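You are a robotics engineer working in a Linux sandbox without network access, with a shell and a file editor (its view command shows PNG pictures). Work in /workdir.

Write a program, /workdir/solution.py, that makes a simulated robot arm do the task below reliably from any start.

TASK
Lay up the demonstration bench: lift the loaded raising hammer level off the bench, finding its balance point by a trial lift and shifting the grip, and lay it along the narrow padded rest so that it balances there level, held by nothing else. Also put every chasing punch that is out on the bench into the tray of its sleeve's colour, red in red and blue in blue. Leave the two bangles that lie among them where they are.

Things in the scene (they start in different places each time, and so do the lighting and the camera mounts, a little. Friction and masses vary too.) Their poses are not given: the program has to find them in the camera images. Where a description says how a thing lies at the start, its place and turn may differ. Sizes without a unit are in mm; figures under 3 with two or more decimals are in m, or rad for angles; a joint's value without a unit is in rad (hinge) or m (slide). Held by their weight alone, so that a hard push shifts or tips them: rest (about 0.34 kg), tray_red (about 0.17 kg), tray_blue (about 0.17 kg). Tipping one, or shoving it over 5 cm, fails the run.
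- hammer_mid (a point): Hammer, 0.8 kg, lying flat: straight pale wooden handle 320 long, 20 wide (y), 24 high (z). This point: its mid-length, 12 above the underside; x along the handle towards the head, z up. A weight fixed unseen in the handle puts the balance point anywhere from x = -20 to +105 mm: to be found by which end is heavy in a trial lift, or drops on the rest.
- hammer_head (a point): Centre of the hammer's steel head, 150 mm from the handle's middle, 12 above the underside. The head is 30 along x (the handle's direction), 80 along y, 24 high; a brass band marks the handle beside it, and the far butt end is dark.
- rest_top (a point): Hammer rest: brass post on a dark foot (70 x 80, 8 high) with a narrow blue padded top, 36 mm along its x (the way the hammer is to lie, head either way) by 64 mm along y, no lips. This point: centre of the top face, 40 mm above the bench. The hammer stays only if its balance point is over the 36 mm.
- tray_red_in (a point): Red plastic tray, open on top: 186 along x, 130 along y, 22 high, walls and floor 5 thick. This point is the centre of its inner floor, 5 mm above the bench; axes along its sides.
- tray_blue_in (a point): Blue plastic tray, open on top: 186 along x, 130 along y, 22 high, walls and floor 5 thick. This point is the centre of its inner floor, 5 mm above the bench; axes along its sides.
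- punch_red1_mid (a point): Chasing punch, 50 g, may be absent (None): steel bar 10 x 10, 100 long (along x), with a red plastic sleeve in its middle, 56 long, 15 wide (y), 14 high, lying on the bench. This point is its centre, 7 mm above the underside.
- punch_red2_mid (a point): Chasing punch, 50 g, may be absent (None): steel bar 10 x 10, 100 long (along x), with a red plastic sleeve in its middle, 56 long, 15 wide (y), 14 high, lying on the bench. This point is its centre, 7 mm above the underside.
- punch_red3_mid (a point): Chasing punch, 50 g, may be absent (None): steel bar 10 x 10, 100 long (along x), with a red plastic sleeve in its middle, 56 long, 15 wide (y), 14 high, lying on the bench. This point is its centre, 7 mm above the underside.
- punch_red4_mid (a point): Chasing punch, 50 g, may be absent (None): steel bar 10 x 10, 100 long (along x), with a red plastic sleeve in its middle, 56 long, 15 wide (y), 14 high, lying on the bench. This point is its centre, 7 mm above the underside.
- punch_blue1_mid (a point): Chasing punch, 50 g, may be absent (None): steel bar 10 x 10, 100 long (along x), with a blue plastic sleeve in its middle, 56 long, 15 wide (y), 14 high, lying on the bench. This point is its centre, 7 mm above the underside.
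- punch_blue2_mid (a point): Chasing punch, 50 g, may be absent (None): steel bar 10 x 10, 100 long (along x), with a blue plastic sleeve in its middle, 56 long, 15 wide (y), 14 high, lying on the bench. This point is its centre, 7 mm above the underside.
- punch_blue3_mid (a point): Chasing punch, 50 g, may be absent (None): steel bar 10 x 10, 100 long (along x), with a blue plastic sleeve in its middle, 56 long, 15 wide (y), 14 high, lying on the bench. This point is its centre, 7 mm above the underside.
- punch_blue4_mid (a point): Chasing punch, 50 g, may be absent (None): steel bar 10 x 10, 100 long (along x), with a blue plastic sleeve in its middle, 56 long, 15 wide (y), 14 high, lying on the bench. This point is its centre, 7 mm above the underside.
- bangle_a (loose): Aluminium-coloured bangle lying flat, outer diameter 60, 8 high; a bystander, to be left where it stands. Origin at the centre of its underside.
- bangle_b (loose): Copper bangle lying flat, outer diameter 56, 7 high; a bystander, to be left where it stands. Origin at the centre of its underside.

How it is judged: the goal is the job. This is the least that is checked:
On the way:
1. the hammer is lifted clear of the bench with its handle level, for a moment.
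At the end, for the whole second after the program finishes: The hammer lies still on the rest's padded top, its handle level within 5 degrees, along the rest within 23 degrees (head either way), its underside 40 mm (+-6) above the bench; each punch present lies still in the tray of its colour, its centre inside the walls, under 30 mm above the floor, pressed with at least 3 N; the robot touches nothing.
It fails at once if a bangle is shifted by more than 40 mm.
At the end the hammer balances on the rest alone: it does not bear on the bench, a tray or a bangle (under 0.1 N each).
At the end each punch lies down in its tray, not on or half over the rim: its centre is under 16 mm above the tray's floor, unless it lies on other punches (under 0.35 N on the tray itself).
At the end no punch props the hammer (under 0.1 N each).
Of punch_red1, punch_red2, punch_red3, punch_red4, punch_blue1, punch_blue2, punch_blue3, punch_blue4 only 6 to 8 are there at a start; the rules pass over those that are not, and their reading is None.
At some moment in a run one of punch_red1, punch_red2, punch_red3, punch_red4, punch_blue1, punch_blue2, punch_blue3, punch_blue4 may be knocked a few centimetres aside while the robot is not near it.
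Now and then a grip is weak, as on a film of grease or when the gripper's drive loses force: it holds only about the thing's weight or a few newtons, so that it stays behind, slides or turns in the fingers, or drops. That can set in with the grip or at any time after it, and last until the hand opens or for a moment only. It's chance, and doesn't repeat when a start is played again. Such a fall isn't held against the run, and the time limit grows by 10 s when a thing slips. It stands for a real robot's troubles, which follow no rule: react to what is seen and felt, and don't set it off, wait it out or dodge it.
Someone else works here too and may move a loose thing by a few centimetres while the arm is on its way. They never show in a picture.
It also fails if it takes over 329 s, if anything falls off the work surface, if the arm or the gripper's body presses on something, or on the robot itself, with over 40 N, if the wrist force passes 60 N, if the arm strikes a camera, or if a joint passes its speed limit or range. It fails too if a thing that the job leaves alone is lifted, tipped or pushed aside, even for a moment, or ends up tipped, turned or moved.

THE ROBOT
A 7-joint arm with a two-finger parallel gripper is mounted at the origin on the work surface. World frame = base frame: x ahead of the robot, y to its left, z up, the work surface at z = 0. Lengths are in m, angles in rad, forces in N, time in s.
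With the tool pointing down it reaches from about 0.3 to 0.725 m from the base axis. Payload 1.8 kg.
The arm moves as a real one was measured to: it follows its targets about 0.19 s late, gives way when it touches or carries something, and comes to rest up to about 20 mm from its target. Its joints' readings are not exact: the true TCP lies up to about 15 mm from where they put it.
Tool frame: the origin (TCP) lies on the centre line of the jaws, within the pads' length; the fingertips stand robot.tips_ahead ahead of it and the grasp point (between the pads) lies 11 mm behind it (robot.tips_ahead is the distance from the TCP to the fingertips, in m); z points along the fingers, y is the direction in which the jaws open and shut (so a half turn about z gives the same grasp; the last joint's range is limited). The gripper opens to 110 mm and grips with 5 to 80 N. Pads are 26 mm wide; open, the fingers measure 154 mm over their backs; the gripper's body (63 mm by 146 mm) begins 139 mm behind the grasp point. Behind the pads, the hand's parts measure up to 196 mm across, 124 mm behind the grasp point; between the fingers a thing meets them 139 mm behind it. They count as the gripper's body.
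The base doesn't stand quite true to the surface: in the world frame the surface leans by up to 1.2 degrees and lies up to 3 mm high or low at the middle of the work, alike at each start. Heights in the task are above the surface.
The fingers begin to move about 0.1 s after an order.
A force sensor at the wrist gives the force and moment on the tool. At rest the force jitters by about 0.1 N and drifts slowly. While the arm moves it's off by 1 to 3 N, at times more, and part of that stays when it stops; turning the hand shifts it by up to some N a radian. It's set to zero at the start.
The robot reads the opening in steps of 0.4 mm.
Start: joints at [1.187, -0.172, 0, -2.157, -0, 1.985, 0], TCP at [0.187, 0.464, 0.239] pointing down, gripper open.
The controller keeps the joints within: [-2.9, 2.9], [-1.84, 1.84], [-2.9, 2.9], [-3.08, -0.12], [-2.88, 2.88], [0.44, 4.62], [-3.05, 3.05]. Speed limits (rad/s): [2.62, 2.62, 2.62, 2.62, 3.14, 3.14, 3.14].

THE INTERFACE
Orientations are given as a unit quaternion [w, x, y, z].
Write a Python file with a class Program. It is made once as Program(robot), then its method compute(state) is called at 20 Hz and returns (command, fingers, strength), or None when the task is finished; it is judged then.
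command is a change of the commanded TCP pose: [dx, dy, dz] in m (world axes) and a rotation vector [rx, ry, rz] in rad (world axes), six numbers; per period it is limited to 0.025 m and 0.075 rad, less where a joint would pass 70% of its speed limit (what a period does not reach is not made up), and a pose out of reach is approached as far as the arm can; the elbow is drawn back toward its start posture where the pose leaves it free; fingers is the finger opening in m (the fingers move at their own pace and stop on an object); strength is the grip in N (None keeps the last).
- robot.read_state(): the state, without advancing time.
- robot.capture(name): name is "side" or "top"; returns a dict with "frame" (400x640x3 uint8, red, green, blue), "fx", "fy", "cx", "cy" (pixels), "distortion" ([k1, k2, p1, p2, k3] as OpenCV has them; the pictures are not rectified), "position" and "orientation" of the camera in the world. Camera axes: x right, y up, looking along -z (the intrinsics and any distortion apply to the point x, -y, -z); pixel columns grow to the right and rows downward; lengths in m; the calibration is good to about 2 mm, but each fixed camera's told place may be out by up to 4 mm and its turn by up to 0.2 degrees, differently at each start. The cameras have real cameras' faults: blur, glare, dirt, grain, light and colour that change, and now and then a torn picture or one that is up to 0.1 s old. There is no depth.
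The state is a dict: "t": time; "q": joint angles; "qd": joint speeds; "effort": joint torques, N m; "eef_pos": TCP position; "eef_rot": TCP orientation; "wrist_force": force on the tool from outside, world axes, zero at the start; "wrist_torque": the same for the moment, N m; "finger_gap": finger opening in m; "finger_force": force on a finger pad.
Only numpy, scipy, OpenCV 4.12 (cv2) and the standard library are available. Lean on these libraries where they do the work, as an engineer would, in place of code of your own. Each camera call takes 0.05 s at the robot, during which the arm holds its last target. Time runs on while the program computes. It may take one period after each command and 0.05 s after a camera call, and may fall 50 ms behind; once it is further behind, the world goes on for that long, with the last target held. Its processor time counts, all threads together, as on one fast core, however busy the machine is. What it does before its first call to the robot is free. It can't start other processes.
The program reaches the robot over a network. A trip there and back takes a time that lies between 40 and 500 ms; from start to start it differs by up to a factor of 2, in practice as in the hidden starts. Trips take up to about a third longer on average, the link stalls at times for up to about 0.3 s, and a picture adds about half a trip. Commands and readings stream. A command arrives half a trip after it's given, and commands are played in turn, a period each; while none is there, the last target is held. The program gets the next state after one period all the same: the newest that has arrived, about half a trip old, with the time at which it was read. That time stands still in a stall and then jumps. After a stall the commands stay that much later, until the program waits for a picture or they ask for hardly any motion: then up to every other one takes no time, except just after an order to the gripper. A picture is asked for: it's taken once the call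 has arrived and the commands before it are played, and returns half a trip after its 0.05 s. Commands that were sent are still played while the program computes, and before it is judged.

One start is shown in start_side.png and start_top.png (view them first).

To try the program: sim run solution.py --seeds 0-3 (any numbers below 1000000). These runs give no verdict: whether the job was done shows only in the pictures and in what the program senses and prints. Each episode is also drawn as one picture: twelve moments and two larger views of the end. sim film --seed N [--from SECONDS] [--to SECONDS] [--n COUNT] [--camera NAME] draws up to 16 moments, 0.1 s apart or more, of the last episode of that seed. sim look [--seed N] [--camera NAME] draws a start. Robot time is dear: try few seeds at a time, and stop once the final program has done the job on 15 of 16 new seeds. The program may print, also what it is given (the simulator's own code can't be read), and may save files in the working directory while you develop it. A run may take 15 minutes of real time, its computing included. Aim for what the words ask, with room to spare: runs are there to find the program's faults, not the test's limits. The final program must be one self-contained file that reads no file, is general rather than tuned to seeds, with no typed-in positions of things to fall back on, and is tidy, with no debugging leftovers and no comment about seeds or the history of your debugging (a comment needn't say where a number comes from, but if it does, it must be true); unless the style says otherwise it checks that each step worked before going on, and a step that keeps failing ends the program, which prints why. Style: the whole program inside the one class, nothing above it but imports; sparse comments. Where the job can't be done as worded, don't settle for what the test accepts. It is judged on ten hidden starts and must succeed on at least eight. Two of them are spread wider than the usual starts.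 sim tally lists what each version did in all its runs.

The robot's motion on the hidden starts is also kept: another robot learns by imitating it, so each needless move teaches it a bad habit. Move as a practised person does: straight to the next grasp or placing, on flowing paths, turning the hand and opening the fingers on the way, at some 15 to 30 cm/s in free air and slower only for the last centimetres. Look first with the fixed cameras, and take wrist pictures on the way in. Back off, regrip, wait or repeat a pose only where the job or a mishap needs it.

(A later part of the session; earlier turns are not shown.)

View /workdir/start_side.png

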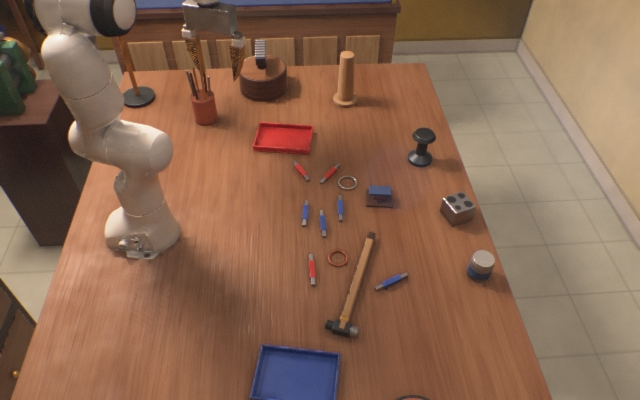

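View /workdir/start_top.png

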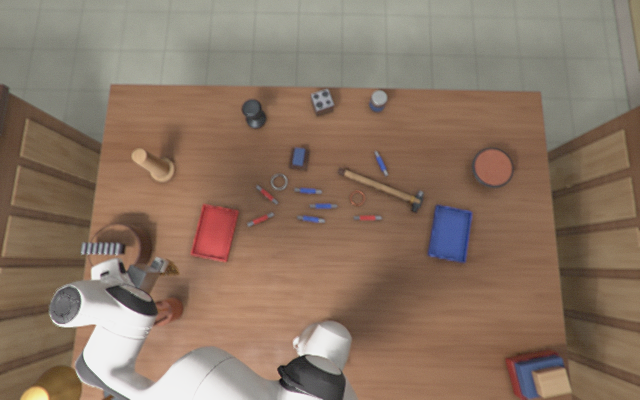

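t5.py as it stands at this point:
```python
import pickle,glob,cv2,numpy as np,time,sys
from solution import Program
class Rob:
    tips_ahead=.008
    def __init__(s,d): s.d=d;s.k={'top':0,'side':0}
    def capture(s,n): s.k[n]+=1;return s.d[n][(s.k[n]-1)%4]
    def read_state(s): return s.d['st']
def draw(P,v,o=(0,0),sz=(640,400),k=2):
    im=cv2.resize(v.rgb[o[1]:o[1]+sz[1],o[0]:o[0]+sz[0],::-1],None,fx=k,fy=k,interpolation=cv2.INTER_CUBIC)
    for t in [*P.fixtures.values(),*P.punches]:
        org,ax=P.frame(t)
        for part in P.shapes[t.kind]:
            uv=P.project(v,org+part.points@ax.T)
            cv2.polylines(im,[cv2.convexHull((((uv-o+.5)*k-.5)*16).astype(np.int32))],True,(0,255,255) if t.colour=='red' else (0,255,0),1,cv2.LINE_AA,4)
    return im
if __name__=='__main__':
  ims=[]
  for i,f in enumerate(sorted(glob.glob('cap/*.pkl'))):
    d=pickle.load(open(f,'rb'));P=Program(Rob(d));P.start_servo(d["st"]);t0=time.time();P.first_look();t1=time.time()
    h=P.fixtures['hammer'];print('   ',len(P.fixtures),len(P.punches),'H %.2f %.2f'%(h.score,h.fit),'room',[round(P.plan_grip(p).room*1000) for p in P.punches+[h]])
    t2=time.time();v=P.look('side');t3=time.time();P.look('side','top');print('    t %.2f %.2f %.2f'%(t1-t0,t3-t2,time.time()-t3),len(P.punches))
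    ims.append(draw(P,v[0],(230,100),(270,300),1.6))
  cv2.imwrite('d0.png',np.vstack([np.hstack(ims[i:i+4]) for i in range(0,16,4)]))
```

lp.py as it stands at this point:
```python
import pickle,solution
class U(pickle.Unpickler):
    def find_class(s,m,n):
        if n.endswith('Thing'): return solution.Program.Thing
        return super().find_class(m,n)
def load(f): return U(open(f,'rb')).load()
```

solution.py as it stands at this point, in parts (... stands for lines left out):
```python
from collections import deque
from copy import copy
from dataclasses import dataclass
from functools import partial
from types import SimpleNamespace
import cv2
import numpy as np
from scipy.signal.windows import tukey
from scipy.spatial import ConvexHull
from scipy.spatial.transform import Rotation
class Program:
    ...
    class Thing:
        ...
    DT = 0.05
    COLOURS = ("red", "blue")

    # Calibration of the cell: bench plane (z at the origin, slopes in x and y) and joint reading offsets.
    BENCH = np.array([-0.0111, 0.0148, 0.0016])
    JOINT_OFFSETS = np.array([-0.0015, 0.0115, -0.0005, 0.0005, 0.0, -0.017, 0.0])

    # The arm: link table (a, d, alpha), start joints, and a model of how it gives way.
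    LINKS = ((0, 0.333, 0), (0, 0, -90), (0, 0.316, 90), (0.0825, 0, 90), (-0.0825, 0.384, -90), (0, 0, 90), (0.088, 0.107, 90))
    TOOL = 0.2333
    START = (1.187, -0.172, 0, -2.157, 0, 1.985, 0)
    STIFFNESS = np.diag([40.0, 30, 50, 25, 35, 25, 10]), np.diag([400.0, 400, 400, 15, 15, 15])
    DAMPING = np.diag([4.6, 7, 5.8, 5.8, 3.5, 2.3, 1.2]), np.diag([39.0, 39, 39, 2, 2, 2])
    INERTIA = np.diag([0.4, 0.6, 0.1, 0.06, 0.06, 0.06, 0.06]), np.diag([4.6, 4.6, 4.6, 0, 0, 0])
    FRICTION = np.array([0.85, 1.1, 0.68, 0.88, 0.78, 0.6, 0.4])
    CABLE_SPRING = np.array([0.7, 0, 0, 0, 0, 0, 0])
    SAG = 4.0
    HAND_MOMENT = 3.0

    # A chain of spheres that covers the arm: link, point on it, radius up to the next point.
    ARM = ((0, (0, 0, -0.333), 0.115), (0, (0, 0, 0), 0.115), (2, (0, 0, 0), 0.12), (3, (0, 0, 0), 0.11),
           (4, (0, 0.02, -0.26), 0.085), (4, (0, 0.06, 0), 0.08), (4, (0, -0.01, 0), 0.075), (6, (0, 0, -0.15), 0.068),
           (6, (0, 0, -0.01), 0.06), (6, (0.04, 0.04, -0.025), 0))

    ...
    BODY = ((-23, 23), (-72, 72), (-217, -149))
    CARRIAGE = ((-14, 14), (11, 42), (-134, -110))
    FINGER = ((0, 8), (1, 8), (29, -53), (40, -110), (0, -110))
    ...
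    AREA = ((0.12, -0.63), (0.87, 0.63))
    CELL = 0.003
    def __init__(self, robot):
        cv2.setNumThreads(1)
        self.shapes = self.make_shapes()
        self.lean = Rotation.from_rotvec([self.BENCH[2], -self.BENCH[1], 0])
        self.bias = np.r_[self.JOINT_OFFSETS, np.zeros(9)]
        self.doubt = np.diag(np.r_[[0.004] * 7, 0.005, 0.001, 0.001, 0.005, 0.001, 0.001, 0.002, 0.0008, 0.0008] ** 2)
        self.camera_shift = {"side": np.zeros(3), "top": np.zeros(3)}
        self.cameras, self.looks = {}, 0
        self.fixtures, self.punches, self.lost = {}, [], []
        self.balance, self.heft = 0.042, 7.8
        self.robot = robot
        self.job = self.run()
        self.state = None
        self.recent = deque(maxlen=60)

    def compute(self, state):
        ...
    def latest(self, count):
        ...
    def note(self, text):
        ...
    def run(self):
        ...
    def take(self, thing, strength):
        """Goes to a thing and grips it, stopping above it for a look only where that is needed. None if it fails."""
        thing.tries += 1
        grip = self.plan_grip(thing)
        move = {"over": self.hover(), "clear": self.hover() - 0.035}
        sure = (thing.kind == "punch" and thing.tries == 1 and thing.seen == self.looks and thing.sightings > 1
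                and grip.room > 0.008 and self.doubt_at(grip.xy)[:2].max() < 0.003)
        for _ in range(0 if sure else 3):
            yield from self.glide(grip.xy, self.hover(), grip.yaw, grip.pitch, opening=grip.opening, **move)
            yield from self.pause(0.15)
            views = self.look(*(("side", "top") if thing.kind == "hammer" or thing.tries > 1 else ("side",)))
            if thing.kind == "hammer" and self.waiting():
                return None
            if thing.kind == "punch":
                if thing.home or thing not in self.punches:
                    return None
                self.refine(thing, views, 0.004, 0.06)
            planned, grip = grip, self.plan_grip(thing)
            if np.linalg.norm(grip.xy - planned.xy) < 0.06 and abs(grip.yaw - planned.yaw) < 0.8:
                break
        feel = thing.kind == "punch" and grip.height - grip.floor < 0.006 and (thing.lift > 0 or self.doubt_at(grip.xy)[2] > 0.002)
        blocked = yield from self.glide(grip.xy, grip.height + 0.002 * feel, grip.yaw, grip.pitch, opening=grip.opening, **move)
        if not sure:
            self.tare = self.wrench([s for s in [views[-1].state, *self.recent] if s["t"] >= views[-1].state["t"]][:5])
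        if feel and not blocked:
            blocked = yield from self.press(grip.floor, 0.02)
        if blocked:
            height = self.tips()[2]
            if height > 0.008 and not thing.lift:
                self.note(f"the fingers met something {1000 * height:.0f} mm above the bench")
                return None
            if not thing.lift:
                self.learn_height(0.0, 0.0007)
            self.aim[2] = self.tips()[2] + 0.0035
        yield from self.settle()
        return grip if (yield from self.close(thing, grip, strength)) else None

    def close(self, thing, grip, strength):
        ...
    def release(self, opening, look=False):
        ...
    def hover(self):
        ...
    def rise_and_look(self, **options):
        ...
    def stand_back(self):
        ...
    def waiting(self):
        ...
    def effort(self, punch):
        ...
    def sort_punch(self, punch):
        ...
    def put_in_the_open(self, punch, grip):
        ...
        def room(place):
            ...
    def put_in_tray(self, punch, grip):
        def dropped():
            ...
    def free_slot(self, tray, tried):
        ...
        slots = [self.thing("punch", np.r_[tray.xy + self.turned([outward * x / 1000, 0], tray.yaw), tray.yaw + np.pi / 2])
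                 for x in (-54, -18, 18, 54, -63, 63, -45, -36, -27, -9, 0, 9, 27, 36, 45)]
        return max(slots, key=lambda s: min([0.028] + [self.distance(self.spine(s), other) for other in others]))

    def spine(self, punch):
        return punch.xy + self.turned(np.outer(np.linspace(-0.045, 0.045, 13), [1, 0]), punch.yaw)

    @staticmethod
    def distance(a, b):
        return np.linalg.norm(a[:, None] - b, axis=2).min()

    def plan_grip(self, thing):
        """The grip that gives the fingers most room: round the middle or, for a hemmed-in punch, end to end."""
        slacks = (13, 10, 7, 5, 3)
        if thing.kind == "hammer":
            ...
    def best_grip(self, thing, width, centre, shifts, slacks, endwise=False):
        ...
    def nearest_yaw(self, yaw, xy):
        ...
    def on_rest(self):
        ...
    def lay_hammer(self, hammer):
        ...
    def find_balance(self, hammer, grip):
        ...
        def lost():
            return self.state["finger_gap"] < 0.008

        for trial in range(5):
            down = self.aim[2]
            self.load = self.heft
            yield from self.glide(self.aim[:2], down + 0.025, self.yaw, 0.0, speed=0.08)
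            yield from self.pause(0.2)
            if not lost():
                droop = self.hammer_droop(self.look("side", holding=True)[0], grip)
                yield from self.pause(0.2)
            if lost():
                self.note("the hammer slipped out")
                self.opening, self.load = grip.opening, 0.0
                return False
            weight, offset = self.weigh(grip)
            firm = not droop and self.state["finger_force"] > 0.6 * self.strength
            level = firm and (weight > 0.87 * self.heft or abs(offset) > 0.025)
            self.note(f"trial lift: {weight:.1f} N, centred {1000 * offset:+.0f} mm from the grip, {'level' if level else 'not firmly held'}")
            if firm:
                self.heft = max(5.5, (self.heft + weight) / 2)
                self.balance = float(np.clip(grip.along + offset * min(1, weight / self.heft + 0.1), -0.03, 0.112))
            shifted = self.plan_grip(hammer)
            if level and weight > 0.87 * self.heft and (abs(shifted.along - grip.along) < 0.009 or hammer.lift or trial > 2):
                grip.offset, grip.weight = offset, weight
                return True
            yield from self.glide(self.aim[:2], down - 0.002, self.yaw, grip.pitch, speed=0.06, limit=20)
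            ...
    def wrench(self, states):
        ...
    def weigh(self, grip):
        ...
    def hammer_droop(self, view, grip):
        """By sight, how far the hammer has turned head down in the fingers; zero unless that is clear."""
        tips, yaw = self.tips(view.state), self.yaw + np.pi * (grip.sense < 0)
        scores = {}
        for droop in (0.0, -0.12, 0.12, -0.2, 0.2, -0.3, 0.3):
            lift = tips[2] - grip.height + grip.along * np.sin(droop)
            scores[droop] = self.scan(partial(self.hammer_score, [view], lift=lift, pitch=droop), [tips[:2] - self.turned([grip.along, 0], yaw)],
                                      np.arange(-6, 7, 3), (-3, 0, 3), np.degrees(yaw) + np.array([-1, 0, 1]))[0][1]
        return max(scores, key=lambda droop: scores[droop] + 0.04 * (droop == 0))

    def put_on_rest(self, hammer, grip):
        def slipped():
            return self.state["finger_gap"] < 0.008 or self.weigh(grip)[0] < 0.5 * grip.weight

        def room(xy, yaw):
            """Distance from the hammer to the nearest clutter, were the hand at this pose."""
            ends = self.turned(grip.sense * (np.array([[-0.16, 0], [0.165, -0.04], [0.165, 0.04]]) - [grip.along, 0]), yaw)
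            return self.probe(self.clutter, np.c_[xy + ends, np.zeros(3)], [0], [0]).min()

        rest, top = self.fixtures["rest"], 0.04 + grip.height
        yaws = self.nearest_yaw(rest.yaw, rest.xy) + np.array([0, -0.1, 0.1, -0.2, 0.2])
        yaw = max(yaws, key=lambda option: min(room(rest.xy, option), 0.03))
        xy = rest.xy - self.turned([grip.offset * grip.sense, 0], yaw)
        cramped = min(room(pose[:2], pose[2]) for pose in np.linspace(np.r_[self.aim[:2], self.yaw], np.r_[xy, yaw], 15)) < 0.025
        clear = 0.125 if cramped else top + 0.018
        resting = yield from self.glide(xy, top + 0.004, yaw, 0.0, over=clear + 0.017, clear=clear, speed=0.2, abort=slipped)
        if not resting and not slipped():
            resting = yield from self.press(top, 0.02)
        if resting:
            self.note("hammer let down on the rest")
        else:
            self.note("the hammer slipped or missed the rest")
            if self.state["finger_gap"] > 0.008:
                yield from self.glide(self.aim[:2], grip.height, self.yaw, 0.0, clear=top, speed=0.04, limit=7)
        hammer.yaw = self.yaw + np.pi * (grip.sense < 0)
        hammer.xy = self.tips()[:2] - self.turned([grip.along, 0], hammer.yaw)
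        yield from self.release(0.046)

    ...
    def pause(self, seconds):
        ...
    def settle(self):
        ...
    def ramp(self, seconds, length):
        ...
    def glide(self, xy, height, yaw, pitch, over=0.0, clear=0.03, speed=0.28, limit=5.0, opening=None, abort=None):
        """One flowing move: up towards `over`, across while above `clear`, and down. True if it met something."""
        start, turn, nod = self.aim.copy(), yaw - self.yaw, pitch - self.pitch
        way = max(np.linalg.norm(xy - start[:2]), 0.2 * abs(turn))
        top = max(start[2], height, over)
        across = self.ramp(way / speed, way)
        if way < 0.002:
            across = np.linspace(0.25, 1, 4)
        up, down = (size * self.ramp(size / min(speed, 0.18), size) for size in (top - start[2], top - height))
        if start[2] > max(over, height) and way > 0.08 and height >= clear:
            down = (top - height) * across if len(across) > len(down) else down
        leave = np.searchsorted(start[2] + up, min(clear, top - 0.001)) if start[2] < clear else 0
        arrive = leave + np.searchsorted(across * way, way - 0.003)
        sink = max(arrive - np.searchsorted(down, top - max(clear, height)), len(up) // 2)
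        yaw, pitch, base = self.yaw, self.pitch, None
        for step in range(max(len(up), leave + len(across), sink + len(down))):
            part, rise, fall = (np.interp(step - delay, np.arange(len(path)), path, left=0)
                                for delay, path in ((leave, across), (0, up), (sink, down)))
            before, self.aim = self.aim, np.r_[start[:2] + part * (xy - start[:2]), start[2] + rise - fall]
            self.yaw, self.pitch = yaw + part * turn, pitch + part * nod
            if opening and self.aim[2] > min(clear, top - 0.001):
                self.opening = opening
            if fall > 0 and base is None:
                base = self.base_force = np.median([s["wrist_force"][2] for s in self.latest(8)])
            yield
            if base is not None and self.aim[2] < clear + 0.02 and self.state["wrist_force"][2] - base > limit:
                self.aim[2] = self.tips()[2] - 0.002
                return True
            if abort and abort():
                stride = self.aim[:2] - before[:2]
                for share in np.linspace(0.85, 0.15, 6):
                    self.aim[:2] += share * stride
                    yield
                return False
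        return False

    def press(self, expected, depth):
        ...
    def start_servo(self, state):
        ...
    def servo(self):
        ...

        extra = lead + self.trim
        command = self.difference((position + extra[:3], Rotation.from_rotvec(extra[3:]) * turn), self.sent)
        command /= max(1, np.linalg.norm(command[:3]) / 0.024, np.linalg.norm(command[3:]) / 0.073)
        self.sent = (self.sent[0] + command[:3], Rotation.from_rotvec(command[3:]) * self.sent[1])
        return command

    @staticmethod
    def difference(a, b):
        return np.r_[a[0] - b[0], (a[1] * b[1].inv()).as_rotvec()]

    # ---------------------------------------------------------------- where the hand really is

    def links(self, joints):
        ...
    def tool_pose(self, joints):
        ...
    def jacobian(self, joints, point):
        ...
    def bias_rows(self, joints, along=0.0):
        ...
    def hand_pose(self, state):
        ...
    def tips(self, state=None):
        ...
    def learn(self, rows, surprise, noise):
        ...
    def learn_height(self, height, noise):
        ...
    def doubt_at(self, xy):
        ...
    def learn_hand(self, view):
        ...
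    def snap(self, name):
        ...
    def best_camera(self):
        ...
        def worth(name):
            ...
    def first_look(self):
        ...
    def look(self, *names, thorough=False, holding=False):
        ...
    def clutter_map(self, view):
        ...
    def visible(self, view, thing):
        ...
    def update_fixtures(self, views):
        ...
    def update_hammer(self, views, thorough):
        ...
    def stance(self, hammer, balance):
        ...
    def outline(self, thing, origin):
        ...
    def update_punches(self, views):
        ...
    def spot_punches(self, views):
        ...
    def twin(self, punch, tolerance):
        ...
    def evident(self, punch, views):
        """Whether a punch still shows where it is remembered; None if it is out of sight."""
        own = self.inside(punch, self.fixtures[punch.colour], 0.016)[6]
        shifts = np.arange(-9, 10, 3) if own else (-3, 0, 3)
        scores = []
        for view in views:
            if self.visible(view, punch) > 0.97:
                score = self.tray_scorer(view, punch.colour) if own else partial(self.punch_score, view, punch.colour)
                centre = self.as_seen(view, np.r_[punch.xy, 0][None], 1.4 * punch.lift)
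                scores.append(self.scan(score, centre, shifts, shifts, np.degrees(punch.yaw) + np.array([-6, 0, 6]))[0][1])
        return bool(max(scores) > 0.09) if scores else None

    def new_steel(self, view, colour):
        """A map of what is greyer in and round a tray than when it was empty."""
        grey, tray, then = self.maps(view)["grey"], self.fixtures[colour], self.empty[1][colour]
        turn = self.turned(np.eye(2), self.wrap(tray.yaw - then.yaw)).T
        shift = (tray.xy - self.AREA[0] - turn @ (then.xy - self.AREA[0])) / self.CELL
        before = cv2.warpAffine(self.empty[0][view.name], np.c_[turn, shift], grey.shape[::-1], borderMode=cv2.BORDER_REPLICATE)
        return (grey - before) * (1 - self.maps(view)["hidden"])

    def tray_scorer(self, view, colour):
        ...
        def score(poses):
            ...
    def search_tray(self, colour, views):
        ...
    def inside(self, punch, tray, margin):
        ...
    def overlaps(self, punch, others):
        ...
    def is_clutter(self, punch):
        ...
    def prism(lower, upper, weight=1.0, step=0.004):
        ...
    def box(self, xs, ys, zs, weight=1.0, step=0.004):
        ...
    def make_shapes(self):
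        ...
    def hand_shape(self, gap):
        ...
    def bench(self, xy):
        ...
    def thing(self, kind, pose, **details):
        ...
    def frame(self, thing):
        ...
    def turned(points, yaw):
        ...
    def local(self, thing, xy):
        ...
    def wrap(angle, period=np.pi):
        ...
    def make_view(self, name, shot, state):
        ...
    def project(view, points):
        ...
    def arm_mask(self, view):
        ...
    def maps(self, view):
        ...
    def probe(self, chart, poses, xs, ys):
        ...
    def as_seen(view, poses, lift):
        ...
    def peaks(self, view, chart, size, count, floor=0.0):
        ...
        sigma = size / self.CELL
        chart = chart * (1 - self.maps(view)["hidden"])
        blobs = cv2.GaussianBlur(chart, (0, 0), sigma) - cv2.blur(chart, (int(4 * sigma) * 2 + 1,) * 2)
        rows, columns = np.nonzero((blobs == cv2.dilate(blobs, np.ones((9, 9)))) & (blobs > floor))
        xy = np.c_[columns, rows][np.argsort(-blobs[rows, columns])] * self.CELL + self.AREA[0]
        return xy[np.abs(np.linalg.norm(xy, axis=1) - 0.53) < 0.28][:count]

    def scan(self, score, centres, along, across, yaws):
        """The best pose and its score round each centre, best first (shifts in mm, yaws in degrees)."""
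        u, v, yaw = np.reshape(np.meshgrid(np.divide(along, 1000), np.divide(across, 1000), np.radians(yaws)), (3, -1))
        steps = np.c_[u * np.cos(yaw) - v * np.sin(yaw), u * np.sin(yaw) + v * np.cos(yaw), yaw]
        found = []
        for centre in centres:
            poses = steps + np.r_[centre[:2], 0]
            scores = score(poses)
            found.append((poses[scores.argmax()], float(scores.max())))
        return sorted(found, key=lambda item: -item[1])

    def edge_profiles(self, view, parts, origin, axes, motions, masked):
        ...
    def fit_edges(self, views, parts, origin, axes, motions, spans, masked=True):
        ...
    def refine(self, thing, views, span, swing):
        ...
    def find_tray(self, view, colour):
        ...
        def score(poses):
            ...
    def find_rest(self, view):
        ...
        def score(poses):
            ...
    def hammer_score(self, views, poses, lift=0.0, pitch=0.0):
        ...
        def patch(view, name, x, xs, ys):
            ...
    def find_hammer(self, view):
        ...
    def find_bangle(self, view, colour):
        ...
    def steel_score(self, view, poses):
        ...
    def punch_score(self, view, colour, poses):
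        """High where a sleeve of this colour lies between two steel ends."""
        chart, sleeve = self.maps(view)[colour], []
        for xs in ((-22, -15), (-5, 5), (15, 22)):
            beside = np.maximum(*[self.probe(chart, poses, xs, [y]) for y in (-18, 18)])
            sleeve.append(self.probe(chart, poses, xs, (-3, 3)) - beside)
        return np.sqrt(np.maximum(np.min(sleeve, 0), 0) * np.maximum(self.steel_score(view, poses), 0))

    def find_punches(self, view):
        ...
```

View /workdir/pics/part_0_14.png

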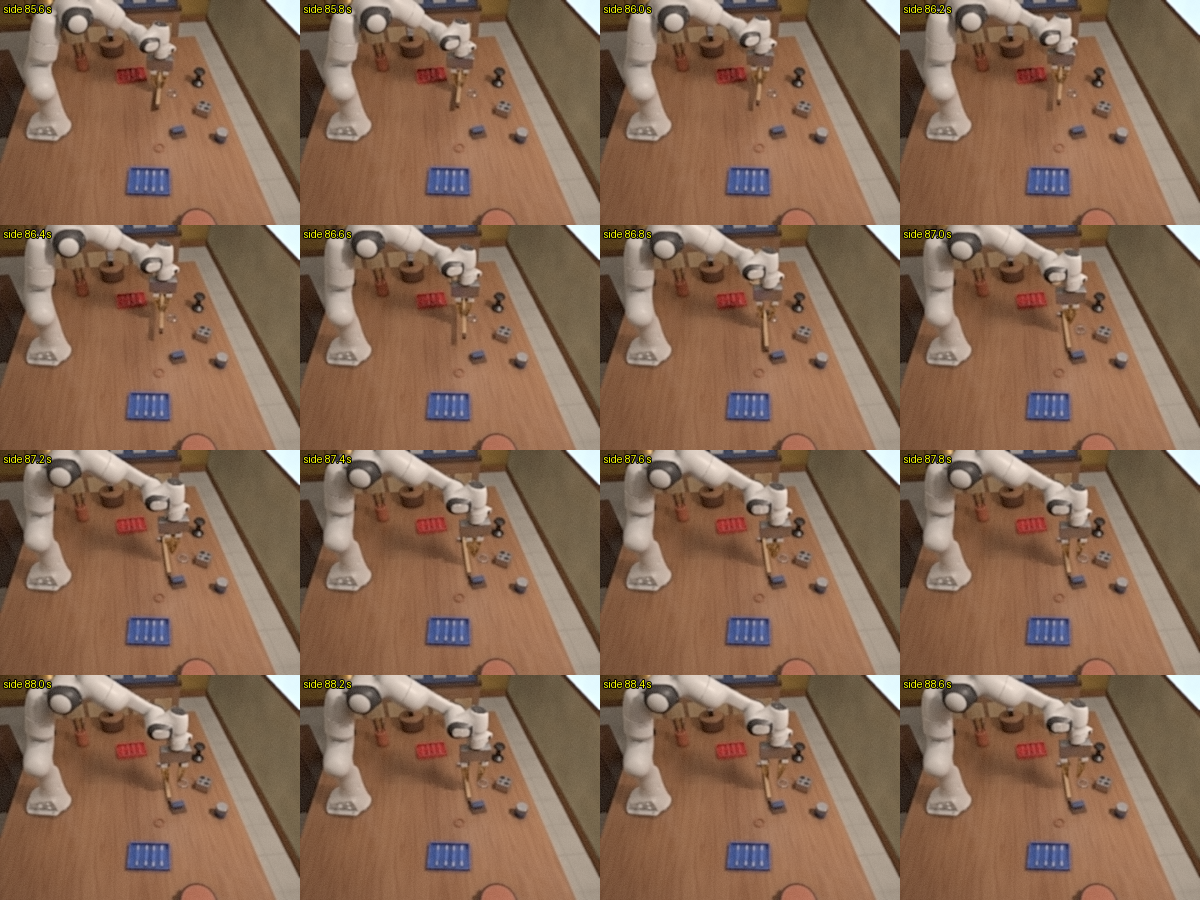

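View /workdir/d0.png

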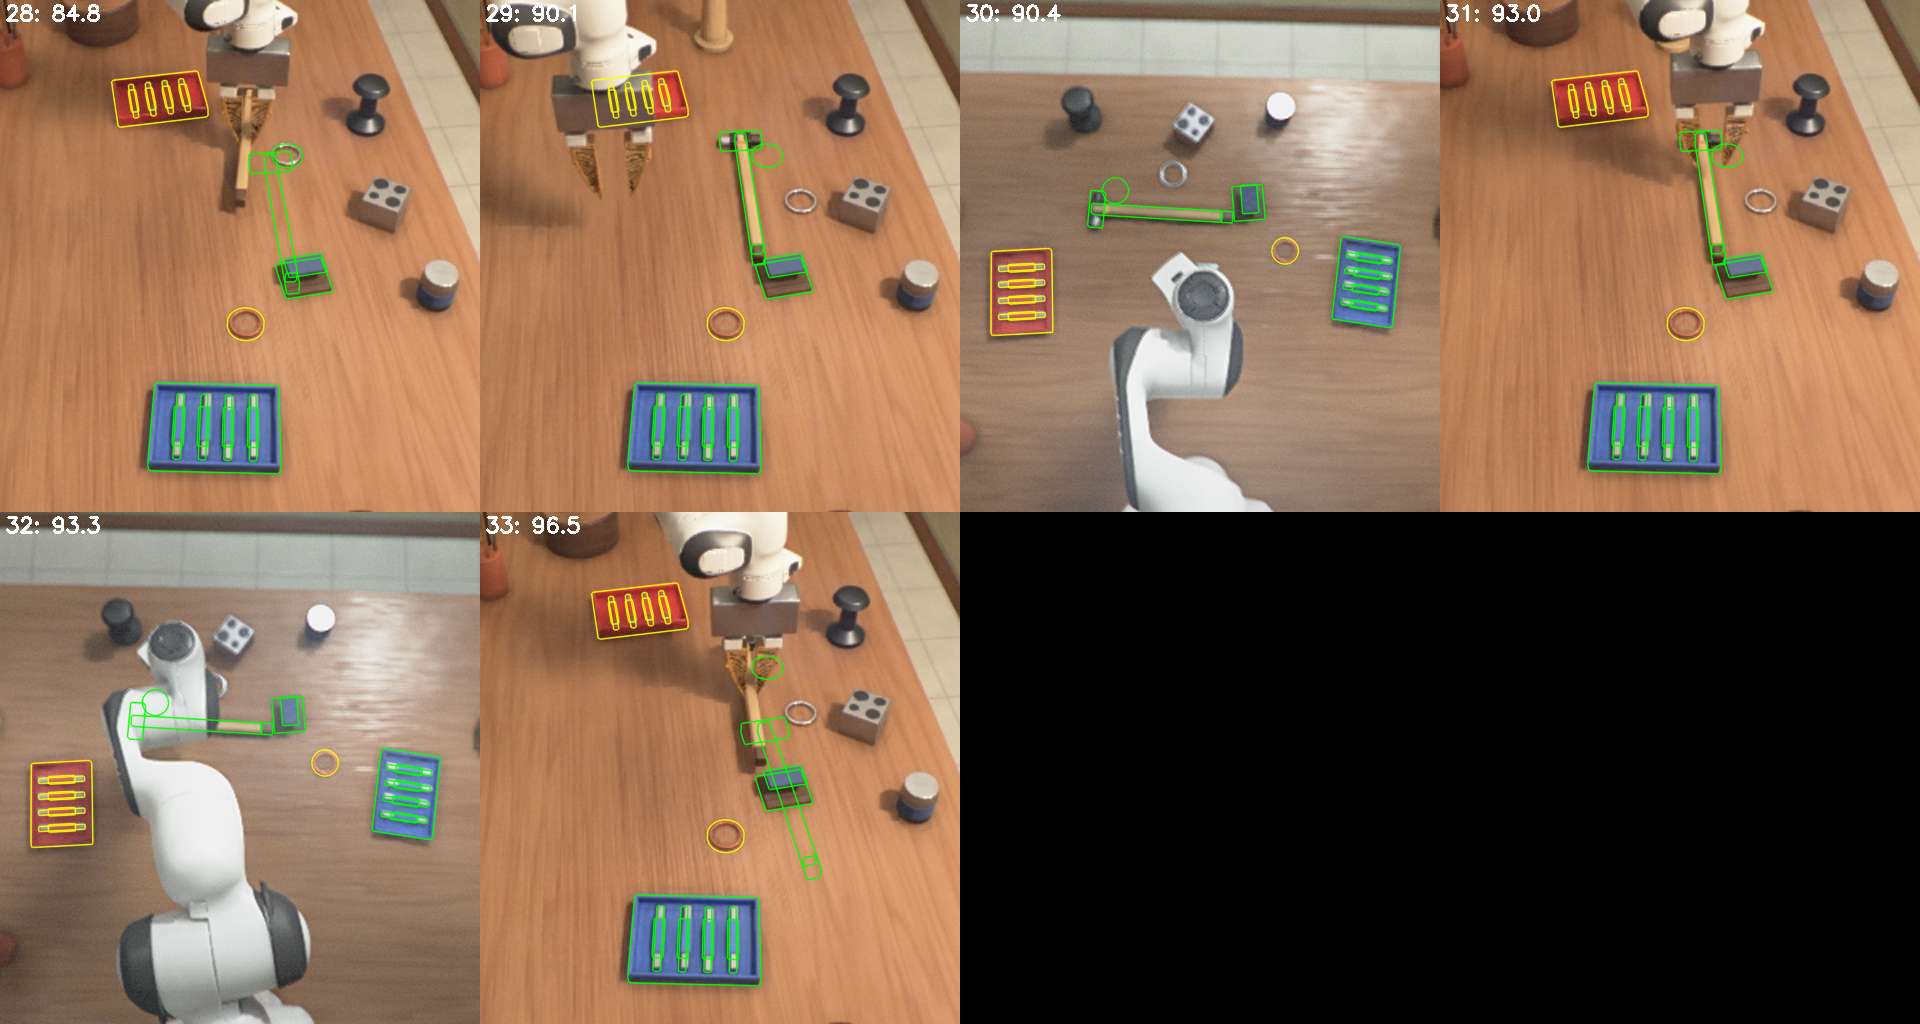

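```bash
cd /workdir; cp solution.py sol_bak.py; cat > p1.py <<'E'
exec(open('ed.py').read())
rep("HAND_MOMENT = 3.0","HAND_MOMENT = 2.35")
rep("self.glide(grip.xy, self.hover(), grip.yaw, grip.pitch, opening=grip.opening, **move)","self.glide(grip.xy, self.hover(), grip.yaw, 0.0, opening=grip.opening, **move)")
rep("way = max(np.linalg.norm(xy - start[:2]), 0.2 * abs(turn))","way = max(np.linalg.norm(xy - start[:2]), 0.2 * abs(turn), 0.3 * abs(nod))")
rep("""            self.load = self.heft
            yield from self.glide(self.aim[:2], down + 0.025, self.yaw, 0.0, speed=0.08)
""","""            up = 0.025 + max(down, 0.035 + grip.height if hammer.lift else 0)
            self.load = self.heft
            yield from self.glide(self.aim[:2], up, self.yaw, 0.0, clear=up - 0.012, speed=0.08)
""")
rep("self.yaw, grip.pitch, speed=0.06, limit=20)","self.yaw, grip.pitch, clear=up - 0.012, speed=0.06, limit=20)")
rep("""        if resting:
            self.note("hammer let down on the rest")
        else:
            self.note("the hammer slipped or missed the rest")
            if self.state["finger_gap"] > 0.008:
                yield from self.glide(self.aim[:2], grip.height, self.yaw, 0.0, clear=top, speed=0.04, limit=7)
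""","""        if self.state["finger_gap"] < 0.008:
            self.note("the hammer slipped out")
        elif resting:
            self.note("hammer let down on the rest")
        else:
            self.note("the hammer slid in the fingers or missed the rest")
            yield from self.glide(self.aim[:2], grip.height, self.yaw, 0.0, clear=top, speed=0.04, limit=7)
""")
rep("sleeve.append(self.probe(chart, poses, xs, (-3, 3)) - beside)","sleeve.append(self.probe(chart, poses, xs, (-3, 3)) - np.maximum(beside, -0.2))")
between("        own = self.inside(punch, self.fixtures[punch.colour], 0.016)[6]\n        shifts","    def new_steel",'''        by_tray = self.inside(punch, self.fixtures[punch.colour], 0.035)[6]
        shifts = np.arange(-9, 10, 3) if by_tray else (-3, 0, 3)
        scores = []
        for view in views:
            if self.visible(view, punch) > 0.97:
                scorers = [partial(self.punch_score, view, punch.colour)] if not punch.home else []
                scorers += [self.tray_scorer(view, punch.colour)] if by_tray or punch.home else []
                centre = self.as_seen(view, np.r_[punch.xy, 0][None], 1.4 * punch.lift)
                yaws = np.degrees(punch.yaw) + np.array([-6, 0, 6])
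                scores += [self.scan(score, centre, shifts, shifts, yaws)[0][1] for score in scorers]
        return bool(max(scores) > 0.09) if scores else None

''')
save()
E
python3 p1.py; python3 t5.py 2>&1 | grep -v "^    t" | paste - - | cut -c1-150
cat > t10.py <<'E'
from lp import load
from t5 import *
import sys,copy
L,V,K,fin=load(sys.argv[1]);a,b=map(int,sys.argv[2:4])
class R2(Rob):
    def __init__(s): s.i=0
    def capture(s,n): s.cur=V[s.i];s.i+=1;return s.cur[1]
    def read_state(s): return s.cur[2]
r=R2();P=Program(r);P.start_servo(L[0][0]);P.first_look()
P.fixtures,P.punches,_=copy.deepcopy(V[a][4]);P.lost=sys.argv[4].split(',')
i=a
while i<b:
    names=[V[i][0]]+(['top'] if V[i+1][0]=='top' and V[i+1][2]['t']-V[i][2]['t']<.6 else [])
    r.i=i;P.state=V[i][2];P.bias=V[i][3];P.look(*names)
    print(i,P.lost,' '.join('%s%s(%d,%d,%d)'%(p.colour[0],'H' if p.home else '',*(p.xy*1000),np.degrees(p.yaw)%180) for p in P.punches if p.xy[1]<-.3))
    i+=len(names)
for p in P.punches:
    if p.xy[1]<-.3: g=P.plan_grip(p);print(p.lift,g)
E
python3 t10.py log/r220090428.pkl 4 7 blue;  python3 t10.py log/r220090428.pkl 10 22 blue
```

```text
   0.0 s  6 punches are out on the bench	    6 6 H 0.60 2.03 room [13, 13, 13, 13, 13, 13, 13]
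   0.0 s  8 punches are out on the bench	    6 8 H 0.62 1.94 room [13, 13, 13, 13, 13, 13, 13, 13, 13]
   0.0 s  7 punches are out on the bench	    6 7 H 0.67 2.11 room [13, 13, 13, 13, 13, 13, 13, 13]
   0.0 s  7 punches are out on the bench	    6 7 H 0.64 1.80 room [13, 13, 13, 13, 13, 13, 13, 13]
   0.0 s  8 punches are out on the bench	    6 8 H 0.58 1.79 room [13, 13, 13, 13, 13, 13, 13, 13, 13]
   0.0 s  6 punches are out on the bench	    6 6 H 0.61 1.83 room [13, 13, 13, 13, 13, 13, 13]
   0.0 s  8 punches are out on the bench	    6 8 H 0.64 1.70 room [13, 13, 13, 13, 13, 13, 13, 13, 13]
   0.0 s  7 punches are out on the bench	    6 7 H 0.65 1.93 room [13, 13, 13, 13, 13, 13, 13, 13]
   0.0 s  6 punches are out on the bench	    6 6 H 0.58 1.95 room [13, 13, 13, 13, 13, 13, 13]
   0.0 s  6 punches are out on the bench	    6 6 H 0.58 1.64 room [13, 13, 13, 13, 13, 13, 13]
   0.0 s  8 punches are out on the bench	    6 8 H 0.63 1.86 room [13, 13, 13, 13, 13, 13, 13, 13, 13]
   0.0 s  8 punches are out on the bench	    6 8 H 0.61 2.07 room [13, 13, 13, 13, 13, 13, 13, 13, 13]
   0.0 s  8 punches are out on the bench	    6 8 H 0.62 1.85 room [13, 13, 13, 13, 13, 13, 13, 13, 13]
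   0.0 s  6 punches are out on the bench	    6 6 H 0.58 1.72 room [13, 13, 13, 13, 13, 13, 13]
   0.0 s  8 punches are out on the bench	    6 8 H 0.55 1.81 room [13, 13, 13, 10, 13, 13, 13, 13, 13]
   0.0 s  8 punches are out on the bench	    6 8 H 0.55 1.85 room [13, 13, 13, 13, 13, 13, 13, 13, 11]
   0.0 s  8 punches are out on the bench
4 ['blue'] 
  14.0 s  a stray blue punch lies on the rim of its tray
6 [] b(383,-408,72)
0.005 namespace(xy=array([ 0.37894798, -0.42172592]), yaw=np.float64(1.2566370614359172), sense=np.float64(1.0), pitch=np.float64(0.0), along=np.float64(-0.014), floor=np.float64(0.005), endwise=False, height=np.float64(0.0095), width=0.015, opening=np.float64(0.040999999999999995), room=np.float64(0.012362736806706692))
   0.0 s  8 punches are out on the bench
  26.1 s  a stray blue punch lies on the rim of its tray
10 [] b(381,-368,164)
11 [] b(381,-368,164)
12 ['red'] b(381,-368,164)
13 ['red'] b(381,-368,164)
14 ['red', 'red'] b(381,-368,164)
  43.6 s  a stray red punch lies in its tray
15 ['red'] b(381,-368,164)
16 ['red', 'red'] b(381,-368,164)
17 ['red', 'red'] b(381,-368,164)
  54.5 s  a stray red punch lies in its tray
18 ['red', 'red'] b(381,-368,164)
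19 ['red', 'red'] b(381,-368,164)
  61.9 s  a stray red punch lies in its tray
20 ['red'] b(381,-368,164)
21 ['red'] b(381,-368,164)
0.005 namespace(xy=array([ 0.35092088, -0.3596808 ]), yaw=np.float64(-0.27925268031909245), sense=np.float64(-1.0), pitch=np.float64(-0.0), along=np.float64(0.032), floor=np.float64(0.005), endwise=False, height=np.float64(0.0095), width=0.015, opening=np.float64(0.020999999999999998), room=np.float64(0.003))
```

```bash
cd /workdir; awk 'length>130{print FILENAME":"NR": "length": "$0}' solution.py | cut -c12-; python3 -m pyflakes solution.py 2>&1 | head; python3 - <<'E'
import ast,re
src=open('solution.py').read();t=ast.parse(src)
for c in t.body:
    if isinstance(c,ast.ClassDef):
        for f in c.body:
            if isinstance(f,ast.FunctionDef):
                if len(re.findall(r'\b'+f.name+r'\b',src))<2: print('unused method',f.name)
                st={n.id for n in ast.walk(f) if isinstance(n,ast.Name) and isinstance(n.ctx,ast.Store)}|{a.arg for a in f.args.args}
                ld={n.id for n in ast.walk(f) if isinstance(n,ast.Name) and isinstance(n.ctx,ast.Load)}
                u=st-ld-{'_'}
                if u: print(f.name,u)
            if isinstance(f,ast.Assign):
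                n=f.targets[0].id
                if len(re.findall(r'\b'+n+r'\b',src))<2: print('unused const',n)
for a in set(re.findall(r'self\.(\w+)',src)):
    if len(re.findall(r'\b'+a+r'\b',src))<2: print('attr',a)
E
```

```text
:150: 131:         feel = thing.kind == "punch" and grip.height - grip.floor < 0.006 and (thing.lift > 0 or self.doubt_at(grip.xy)[2] > 0.002)
:175: 148:             if gaps[-1] < grip.opening - 0.003 and (np.ptp(gaps) < 0.0005 or gaps[-1] < grip.width and self.state["finger_force"] > 0.7 * strength):
:236: 139:             return min(*gaps, 0.015) - 0.05 * np.linalg.norm(place.xy - punch.xy) - in_tray - (abs(np.linalg.norm(place.xy) - 0.52) > 0.18)
:241: 139:         yield from self.glide(self.aim[:2] + place.xy - punch.xy, grip.height, self.yaw, 0.0, over=self.hover(), clear=self.hover() - 0.04)
:259: 133:             touched = yield from self.glide(xy, floor + 0.004, yaw, 0.0, over=self.hover(), clear=self.hover() - 0.04, abort=dropped)
:373: 142:             self.note(f"trial lift: {weight:.1f} N, centred {1000 * offset:+.0f} mm from the grip, {'level' if level else 'not firmly held'}")
:409: 145:             scores[droop] = self.scan(partial(self.hammer_score, [view], lift=lift, pitch=droop), [tips[:2] - self.turned([grip.along, 0], yaw)],
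:581: 131:             frames.append(frames[-1] @ [[c, -s, 0, a], [s * ca, c * ca, -sa, -sa * d], [s * sa, c * sa, ca, ca * d], [0, 0, 0, 1]])
:636: 133:         shift, fit = self.fit_edges([view], self.hand_shape(view.state["finger_gap"]), tcp, axes, np.eye(6)[:2], spans, masked=False)
:665: 132:         seen = [[self.refine(p, [view], 0.005, 0.1) for p in self.find_punches(view)[:6] if p.score > 0.25] for view in (side, top)]
:675: 134:                 self.empty = {view.name: self.maps(view)["grey"] for view in views}, {c: copy(self.fixtures[c]) for c in self.COLOURS}
:749: 140:                 pose, score = self.scan(partial(self.hammer_score, views, lift=lift, pitch=pitch), [start], np.arange(-reach, reach + 1, 4),
:796: 136:                         and (shows is False or self.overlaps(p, [punch]) or shows is None and not p.home and p.colour not in self.lost)]
:877: 142:                 pose, value = self.scan(score, [pose], np.arange(-6, 7, 2), np.arange(-4, 5, 2), np.degrees(pose[2]) + np.arange(-4, 5, 2))[0]
:878: 139:                 punch = self.thing("punch", self.as_seen(view, pose[None], -0.007)[0], colour=colour, score=value, lift=0.005, sightings=2)
:897: 143:         on_hammer = (np.abs(u) < 0.17) & (np.abs(v) < 0.018 + hammer.lift / 2) | (np.abs(u - 0.15) < 0.025 + hammer.lift) & (np.abs(v) < 0.055)
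:1123: 144:         return [self.thing("tray", pose, colour=colour, score=s) for pose, s in self.scan(score, centres, shifts, shifts, np.arange(0, 180, 6))]
:1182: 132:             found.append(self.thing("bangle", np.r_[xy - (view.eye[:2] - xy) * 0.005 / view.eye[2], 0], colour=colour, score=score))
unused method __init__
unused method compute
scan {'self'}
```

```bash
cd /workdir; cat > p2.py <<'E'
exec(open('ed.py').read())
rep("""        feel = thing.kind == "punch" and grip.height - grip.floor < 0.006 and (thing.lift > 0 or self.doubt_at(grip.xy)[2] > 0.002)
""","""        low = thing.kind == "punch" and grip.height - grip.floor < 0.006
        feel = low and (thing.lift > 0 or self.doubt_at(grip.xy)[2] > 0.002)
""")
rep("""            if gaps[-1] < grip.opening - 0.003 and (np.ptp(gaps) < 0.0005 or gaps[-1] < grip.width and self.state["finger_force"] > 0.7 * strength):
""","""            squeezing = gaps[-1] < grip.width and self.state["finger_force"] > 0.7 * strength
            if gaps[-1] < grip.opening - 0.003 and (np.ptp(gaps) < 0.0005 or squeezing):
""")
rep("""            return min(*gaps, 0.015) - 0.05 * np.linalg.norm(place.xy - punch.xy) - in_tray - (abs(np.linalg.norm(place.xy) - 0.52) > 0.18)
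""","""            out_of_reach = abs(np.linalg.norm(place.xy) - 0.52) > 0.18
            return min(*gaps, 0.015) - 0.05 * np.linalg.norm(place.xy - punch.xy) - in_tray - out_of_reach
""")
rep("""grip.height, self.yaw, 0.0, over=self.hover(), clear=self.hover() - 0.04)""","""grip.height, self.yaw, 0.0,
                              over=self.hover(), clear=self.hover() - 0.04)""")
rep("""floor + 0.004, yaw, 0.0, over=self.hover(), clear=self.hover() - 0.04, abort=dropped)""","""floor + 0.004, yaw, 0.0,
                                            over=self.hover(), clear=self.hover() - 0.04, abort=dropped)""")
rep("""mm from the grip, {'level' if level else 'not firmly held'}")""","""mm from the grip, "
                      + ("level" if level else "not firmly held"))""")
between("        scores = {}\n        for droop","        return max(scores, key=lambda droop",'''        middle, scores = tips[:2] - self.turned([grip.along, 0], yaw), {}
        for droop in (0.0, -0.12, 0.12, -0.2, 0.2, -0.3, 0.3):
            score = partial(self.hammer_score, [view], lift=tips[2] - grip.height + grip.along * np.sin(droop), pitch=droop)
            scores[droop] = self.scan(score, [middle], np.arange(-6, 7, 3), (-3, 0, 3), np.degrees(yaw) + np.arange(-1, 2))[0][1]
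''')
rep("""            frames.append(frames[-1] @ [[c, -s, 0, a], [s * ca, c * ca, -sa, -sa * d], [s * sa, c * sa, ca, ca * d], [0, 0, 0, 1]])
""","""            link = [[c, -s, 0, a], [s * ca, c * ca, -sa, -sa * d], [s * sa, c * sa, ca, ca * d], [0, 0, 0, 1]]
            frames.append(frames[-1] @ link)
""")
rep("""        shift, fit = self.fit_edges([view], self.hand_shape(view.state["finger_gap"]), tcp,""","""        hand = self.hand_shape(view.state["finger_gap"])
        shift, fit = self.fit_edges([view], hand, tcp,""")
rep("""if p.score > 0.25] for view in (side, top)]""","""if p.score > 0.25]
                for view in (side, top)]""")
rep("""                self.empty = {view.name: self.maps(view)["grey"] for view in views}, {c: copy(self.fixtures[c]) for c in self.COLOURS}
""","""                self.first_grey = {view.name: self.maps(view)["grey"] for view in views}
                self.first_trays = {colour: copy(self.fixtures[colour]) for colour in self.COLOURS}
""")
rep("self.empty[1][colour]","self.first_trays[colour]")
rep("cv2.warpAffine(self.empty[0][view.name], np.c_[turn, shift], grey.shape[::-1], borderMode","cv2.warpAffine(self.first_grey[view.name], np.c_[turn, shift], grey.shape[::-1],\n                                borderMode")
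rep("""        self.cameras, self.looks = {}, 0
""","""        self.cameras, self.looks = {}, 0
        self.first_grey, self.first_trays, self.clutter = {}, {}, None
""")
rep("""pitch=pitch), [start], np.arange(-reach, reach + 1, 4),
                                        np.arange(-12, 13, 3), np.degrees""","""pitch=pitch), [start],
                                        np.arange(-reach, reach + 1, 4), np.arange(-12, 13, 3),
                                        np.degrees""")
rep("""self.overlaps(p, [punch]) or shows is None and""","""self.overlaps(p, [punch])
                             or shows is None and""")
rep("""np.arange(-4, 5, 2), np.degrees(pose[2]) + np.arange(-4, 5, 2))[0]
                punch = self.thing("punch", self.as_seen(view, pose[None], -0.007)[0], colour=colour, score""","""np.arange(-4, 5, 2),
                                        np.degrees(pose[2]) + np.arange(-4, 5, 2))[0]
                place = self.as_seen(view, pose[None], -0.007)[0]
                punch = self.thing("punch", place, colour=colour, score""")
rep("""        on_hammer = (np.abs(u) < 0.17) & (np.abs(v) < 0.018 + hammer.lift / 2) | (np.abs(u - 0.15) < 0.025 + hammer.lift) & (np.abs(v) < 0.055)
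""","""        on_handle = (np.abs(u) < 0.17) & (np.abs(v) < 0.018 + hammer.lift / 2)
        on_hammer = on_handle | (np.abs(u - 0.15) < 0.025 + hammer.lift) & (np.abs(v) < 0.055)
""")
rep("""score=s) for pose, s in self.scan(score, centres, shifts""","""score=s)
                for pose, s in self.scan(score, centres, shifts""")
rep("""            found.append(self.thing("bangle", np.r_[xy - (view.eye[:2] - xy) * 0.005 / view.eye[2], 0], colour=colour, score=score))
""","""            place = xy - (view.eye[:2] - xy) * 0.005 / view.eye[2]
            found.append(self.thing("bangle", np.r_[place, 0], colour=colour, score=score))
""")
rep("    def scan(self, score,","    @staticmethod\n    def scan(score,")
rep("""    LINKS = ((0, 0.333, 0), (0, 0, -90), (0, 0.316, 90), (0.0825, 0, 90), (-0.0825""","""    LINKS = ((0, 0.333, 0), (0, 0, -90), (0, 0.316, 90), (0.0825, 0, 90),
             (-0.0825""")
save()
E
python3 p2.py; awk 'length>130' solution.py; python3 t5.py | grep -c "punches are"; cat solution.py tail.py injA.py > devA.py; sim run devA.py --seeds 12-13 > oA; cut -c1-260 oA
```

```text
16
seed 12: ran (113.35 s, 6.95 s of it while the program computed)
  peaks (forces smoothed over 0.04 s; joint_speed as a share of its limit): {'wrist_N': 10.24, 'joint_speed': 0.51}; upsets: ['punch_red3 knocked at 14.7 s']
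  printed:
       0.0 s  8 punches are out on the bench
       9.5 s  INJECT drop
      10.6 s  a stray blue punch lies in its tray
      16.7 s  INJECT drop
      17.8 s  a red punch has moved by 70 mm
      17.8 s  a stray blue punch lies on the rim of its tray
      25.3 s  blue punch laid in its tray
      32.5 s  blue punch laid in its tray
      39.2 s  blue punch laid in its tray
      46.6 s  red punch laid in its tray
      53.7 s  red punch laid in its tray
      60.7 s  red punch laid in its tray
      67.9 s  red punch laid in its tray
      74.7 s  trial lift: 7.2 N, centred +27 mm from the grip, level
      79.2 s  trial lift: 7.5 N, centred -2 mm from the grip, level
      82.0 s  hammer let down on the rest
      92.2 s  trial lift: 7.5 N, centred -5 mm from the grip, level
      94.2 s  hammer let down on the rest
     106.0 s  trial lift: 7.3 N, centred -1 mm from the grip, level
     107.8 s  hammer let down on the rest
     110.5 s  done: the punches are in their trays and the hammer balances on the rest
    log/r220626253.pkl lag 6 bias [2.0, 13.7, -1.3, 1.7, 4.7, -16.5, -0.0, -6.0, 0.4, -0.1, 3.4, 0.5, 0.5, 0.1, 0.6, -0.1]
seed 13: ran (101.96 s, 6.38 s of it while the program computed)
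  peaks (forces smoothed over 0.04 s; joint_speed as a share of its limit): {'wrist_N': 12.27, 'joint_speed': 0.5}; upsets: ['hammer was moved 32 mm at 2.8 s', 'punch_red1 knocked at 46.8 s']
  printed:
       0.0 s  6 punches are out on the bench
       9.4 s  INJECT drop
      10.4 s  a stray blue punch lies on the rim of its tray
      17.5 s  INJECT drop
      25.1 s  blue punch laid in its tray
      32.2 s  blue punch laid in its tray
      35.1 s  a red punch has moved by 4 mm
      39.8 s  red punch laid in its tray
      39.9 s  a red punch has moved by 4 mm
      47.7 s  blue punch laid in its tray
      54.7 s  blue punch laid in its tray
      62.0 s  red punch laid in its tray
      68.6 s  trial lift: 8.3 N, centred -0 mm from the grip, level
      71.9 s  hammer let down on the rest
      82.2 s  trial lift: 8.1 N, centred +5 mm from the grip, level
      84.3 s  hammer let down on the rest
      94.8 s  trial lift: 8.3 N, centred +2 mm from the grip, level
      96.7 s  hammer let down on the rest
      99.0 s  done: the punches are in their trays and the hammer balances on the rest
    log/r220609135.pkl lag 7 bias [-0.2, 13.8, -1.7, 2.1, 2.4, -15.4, -0.0, -3.8, -0.1, -0.4, 4.4, -0.5, 0.8, 0.2, -0.2, 0.2]
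seed 12 drawn, picture: /workdir/pics/film_40_12.png
seed 13 drawn, picture: /workdir/pics/film_40_13.png
2 run
```

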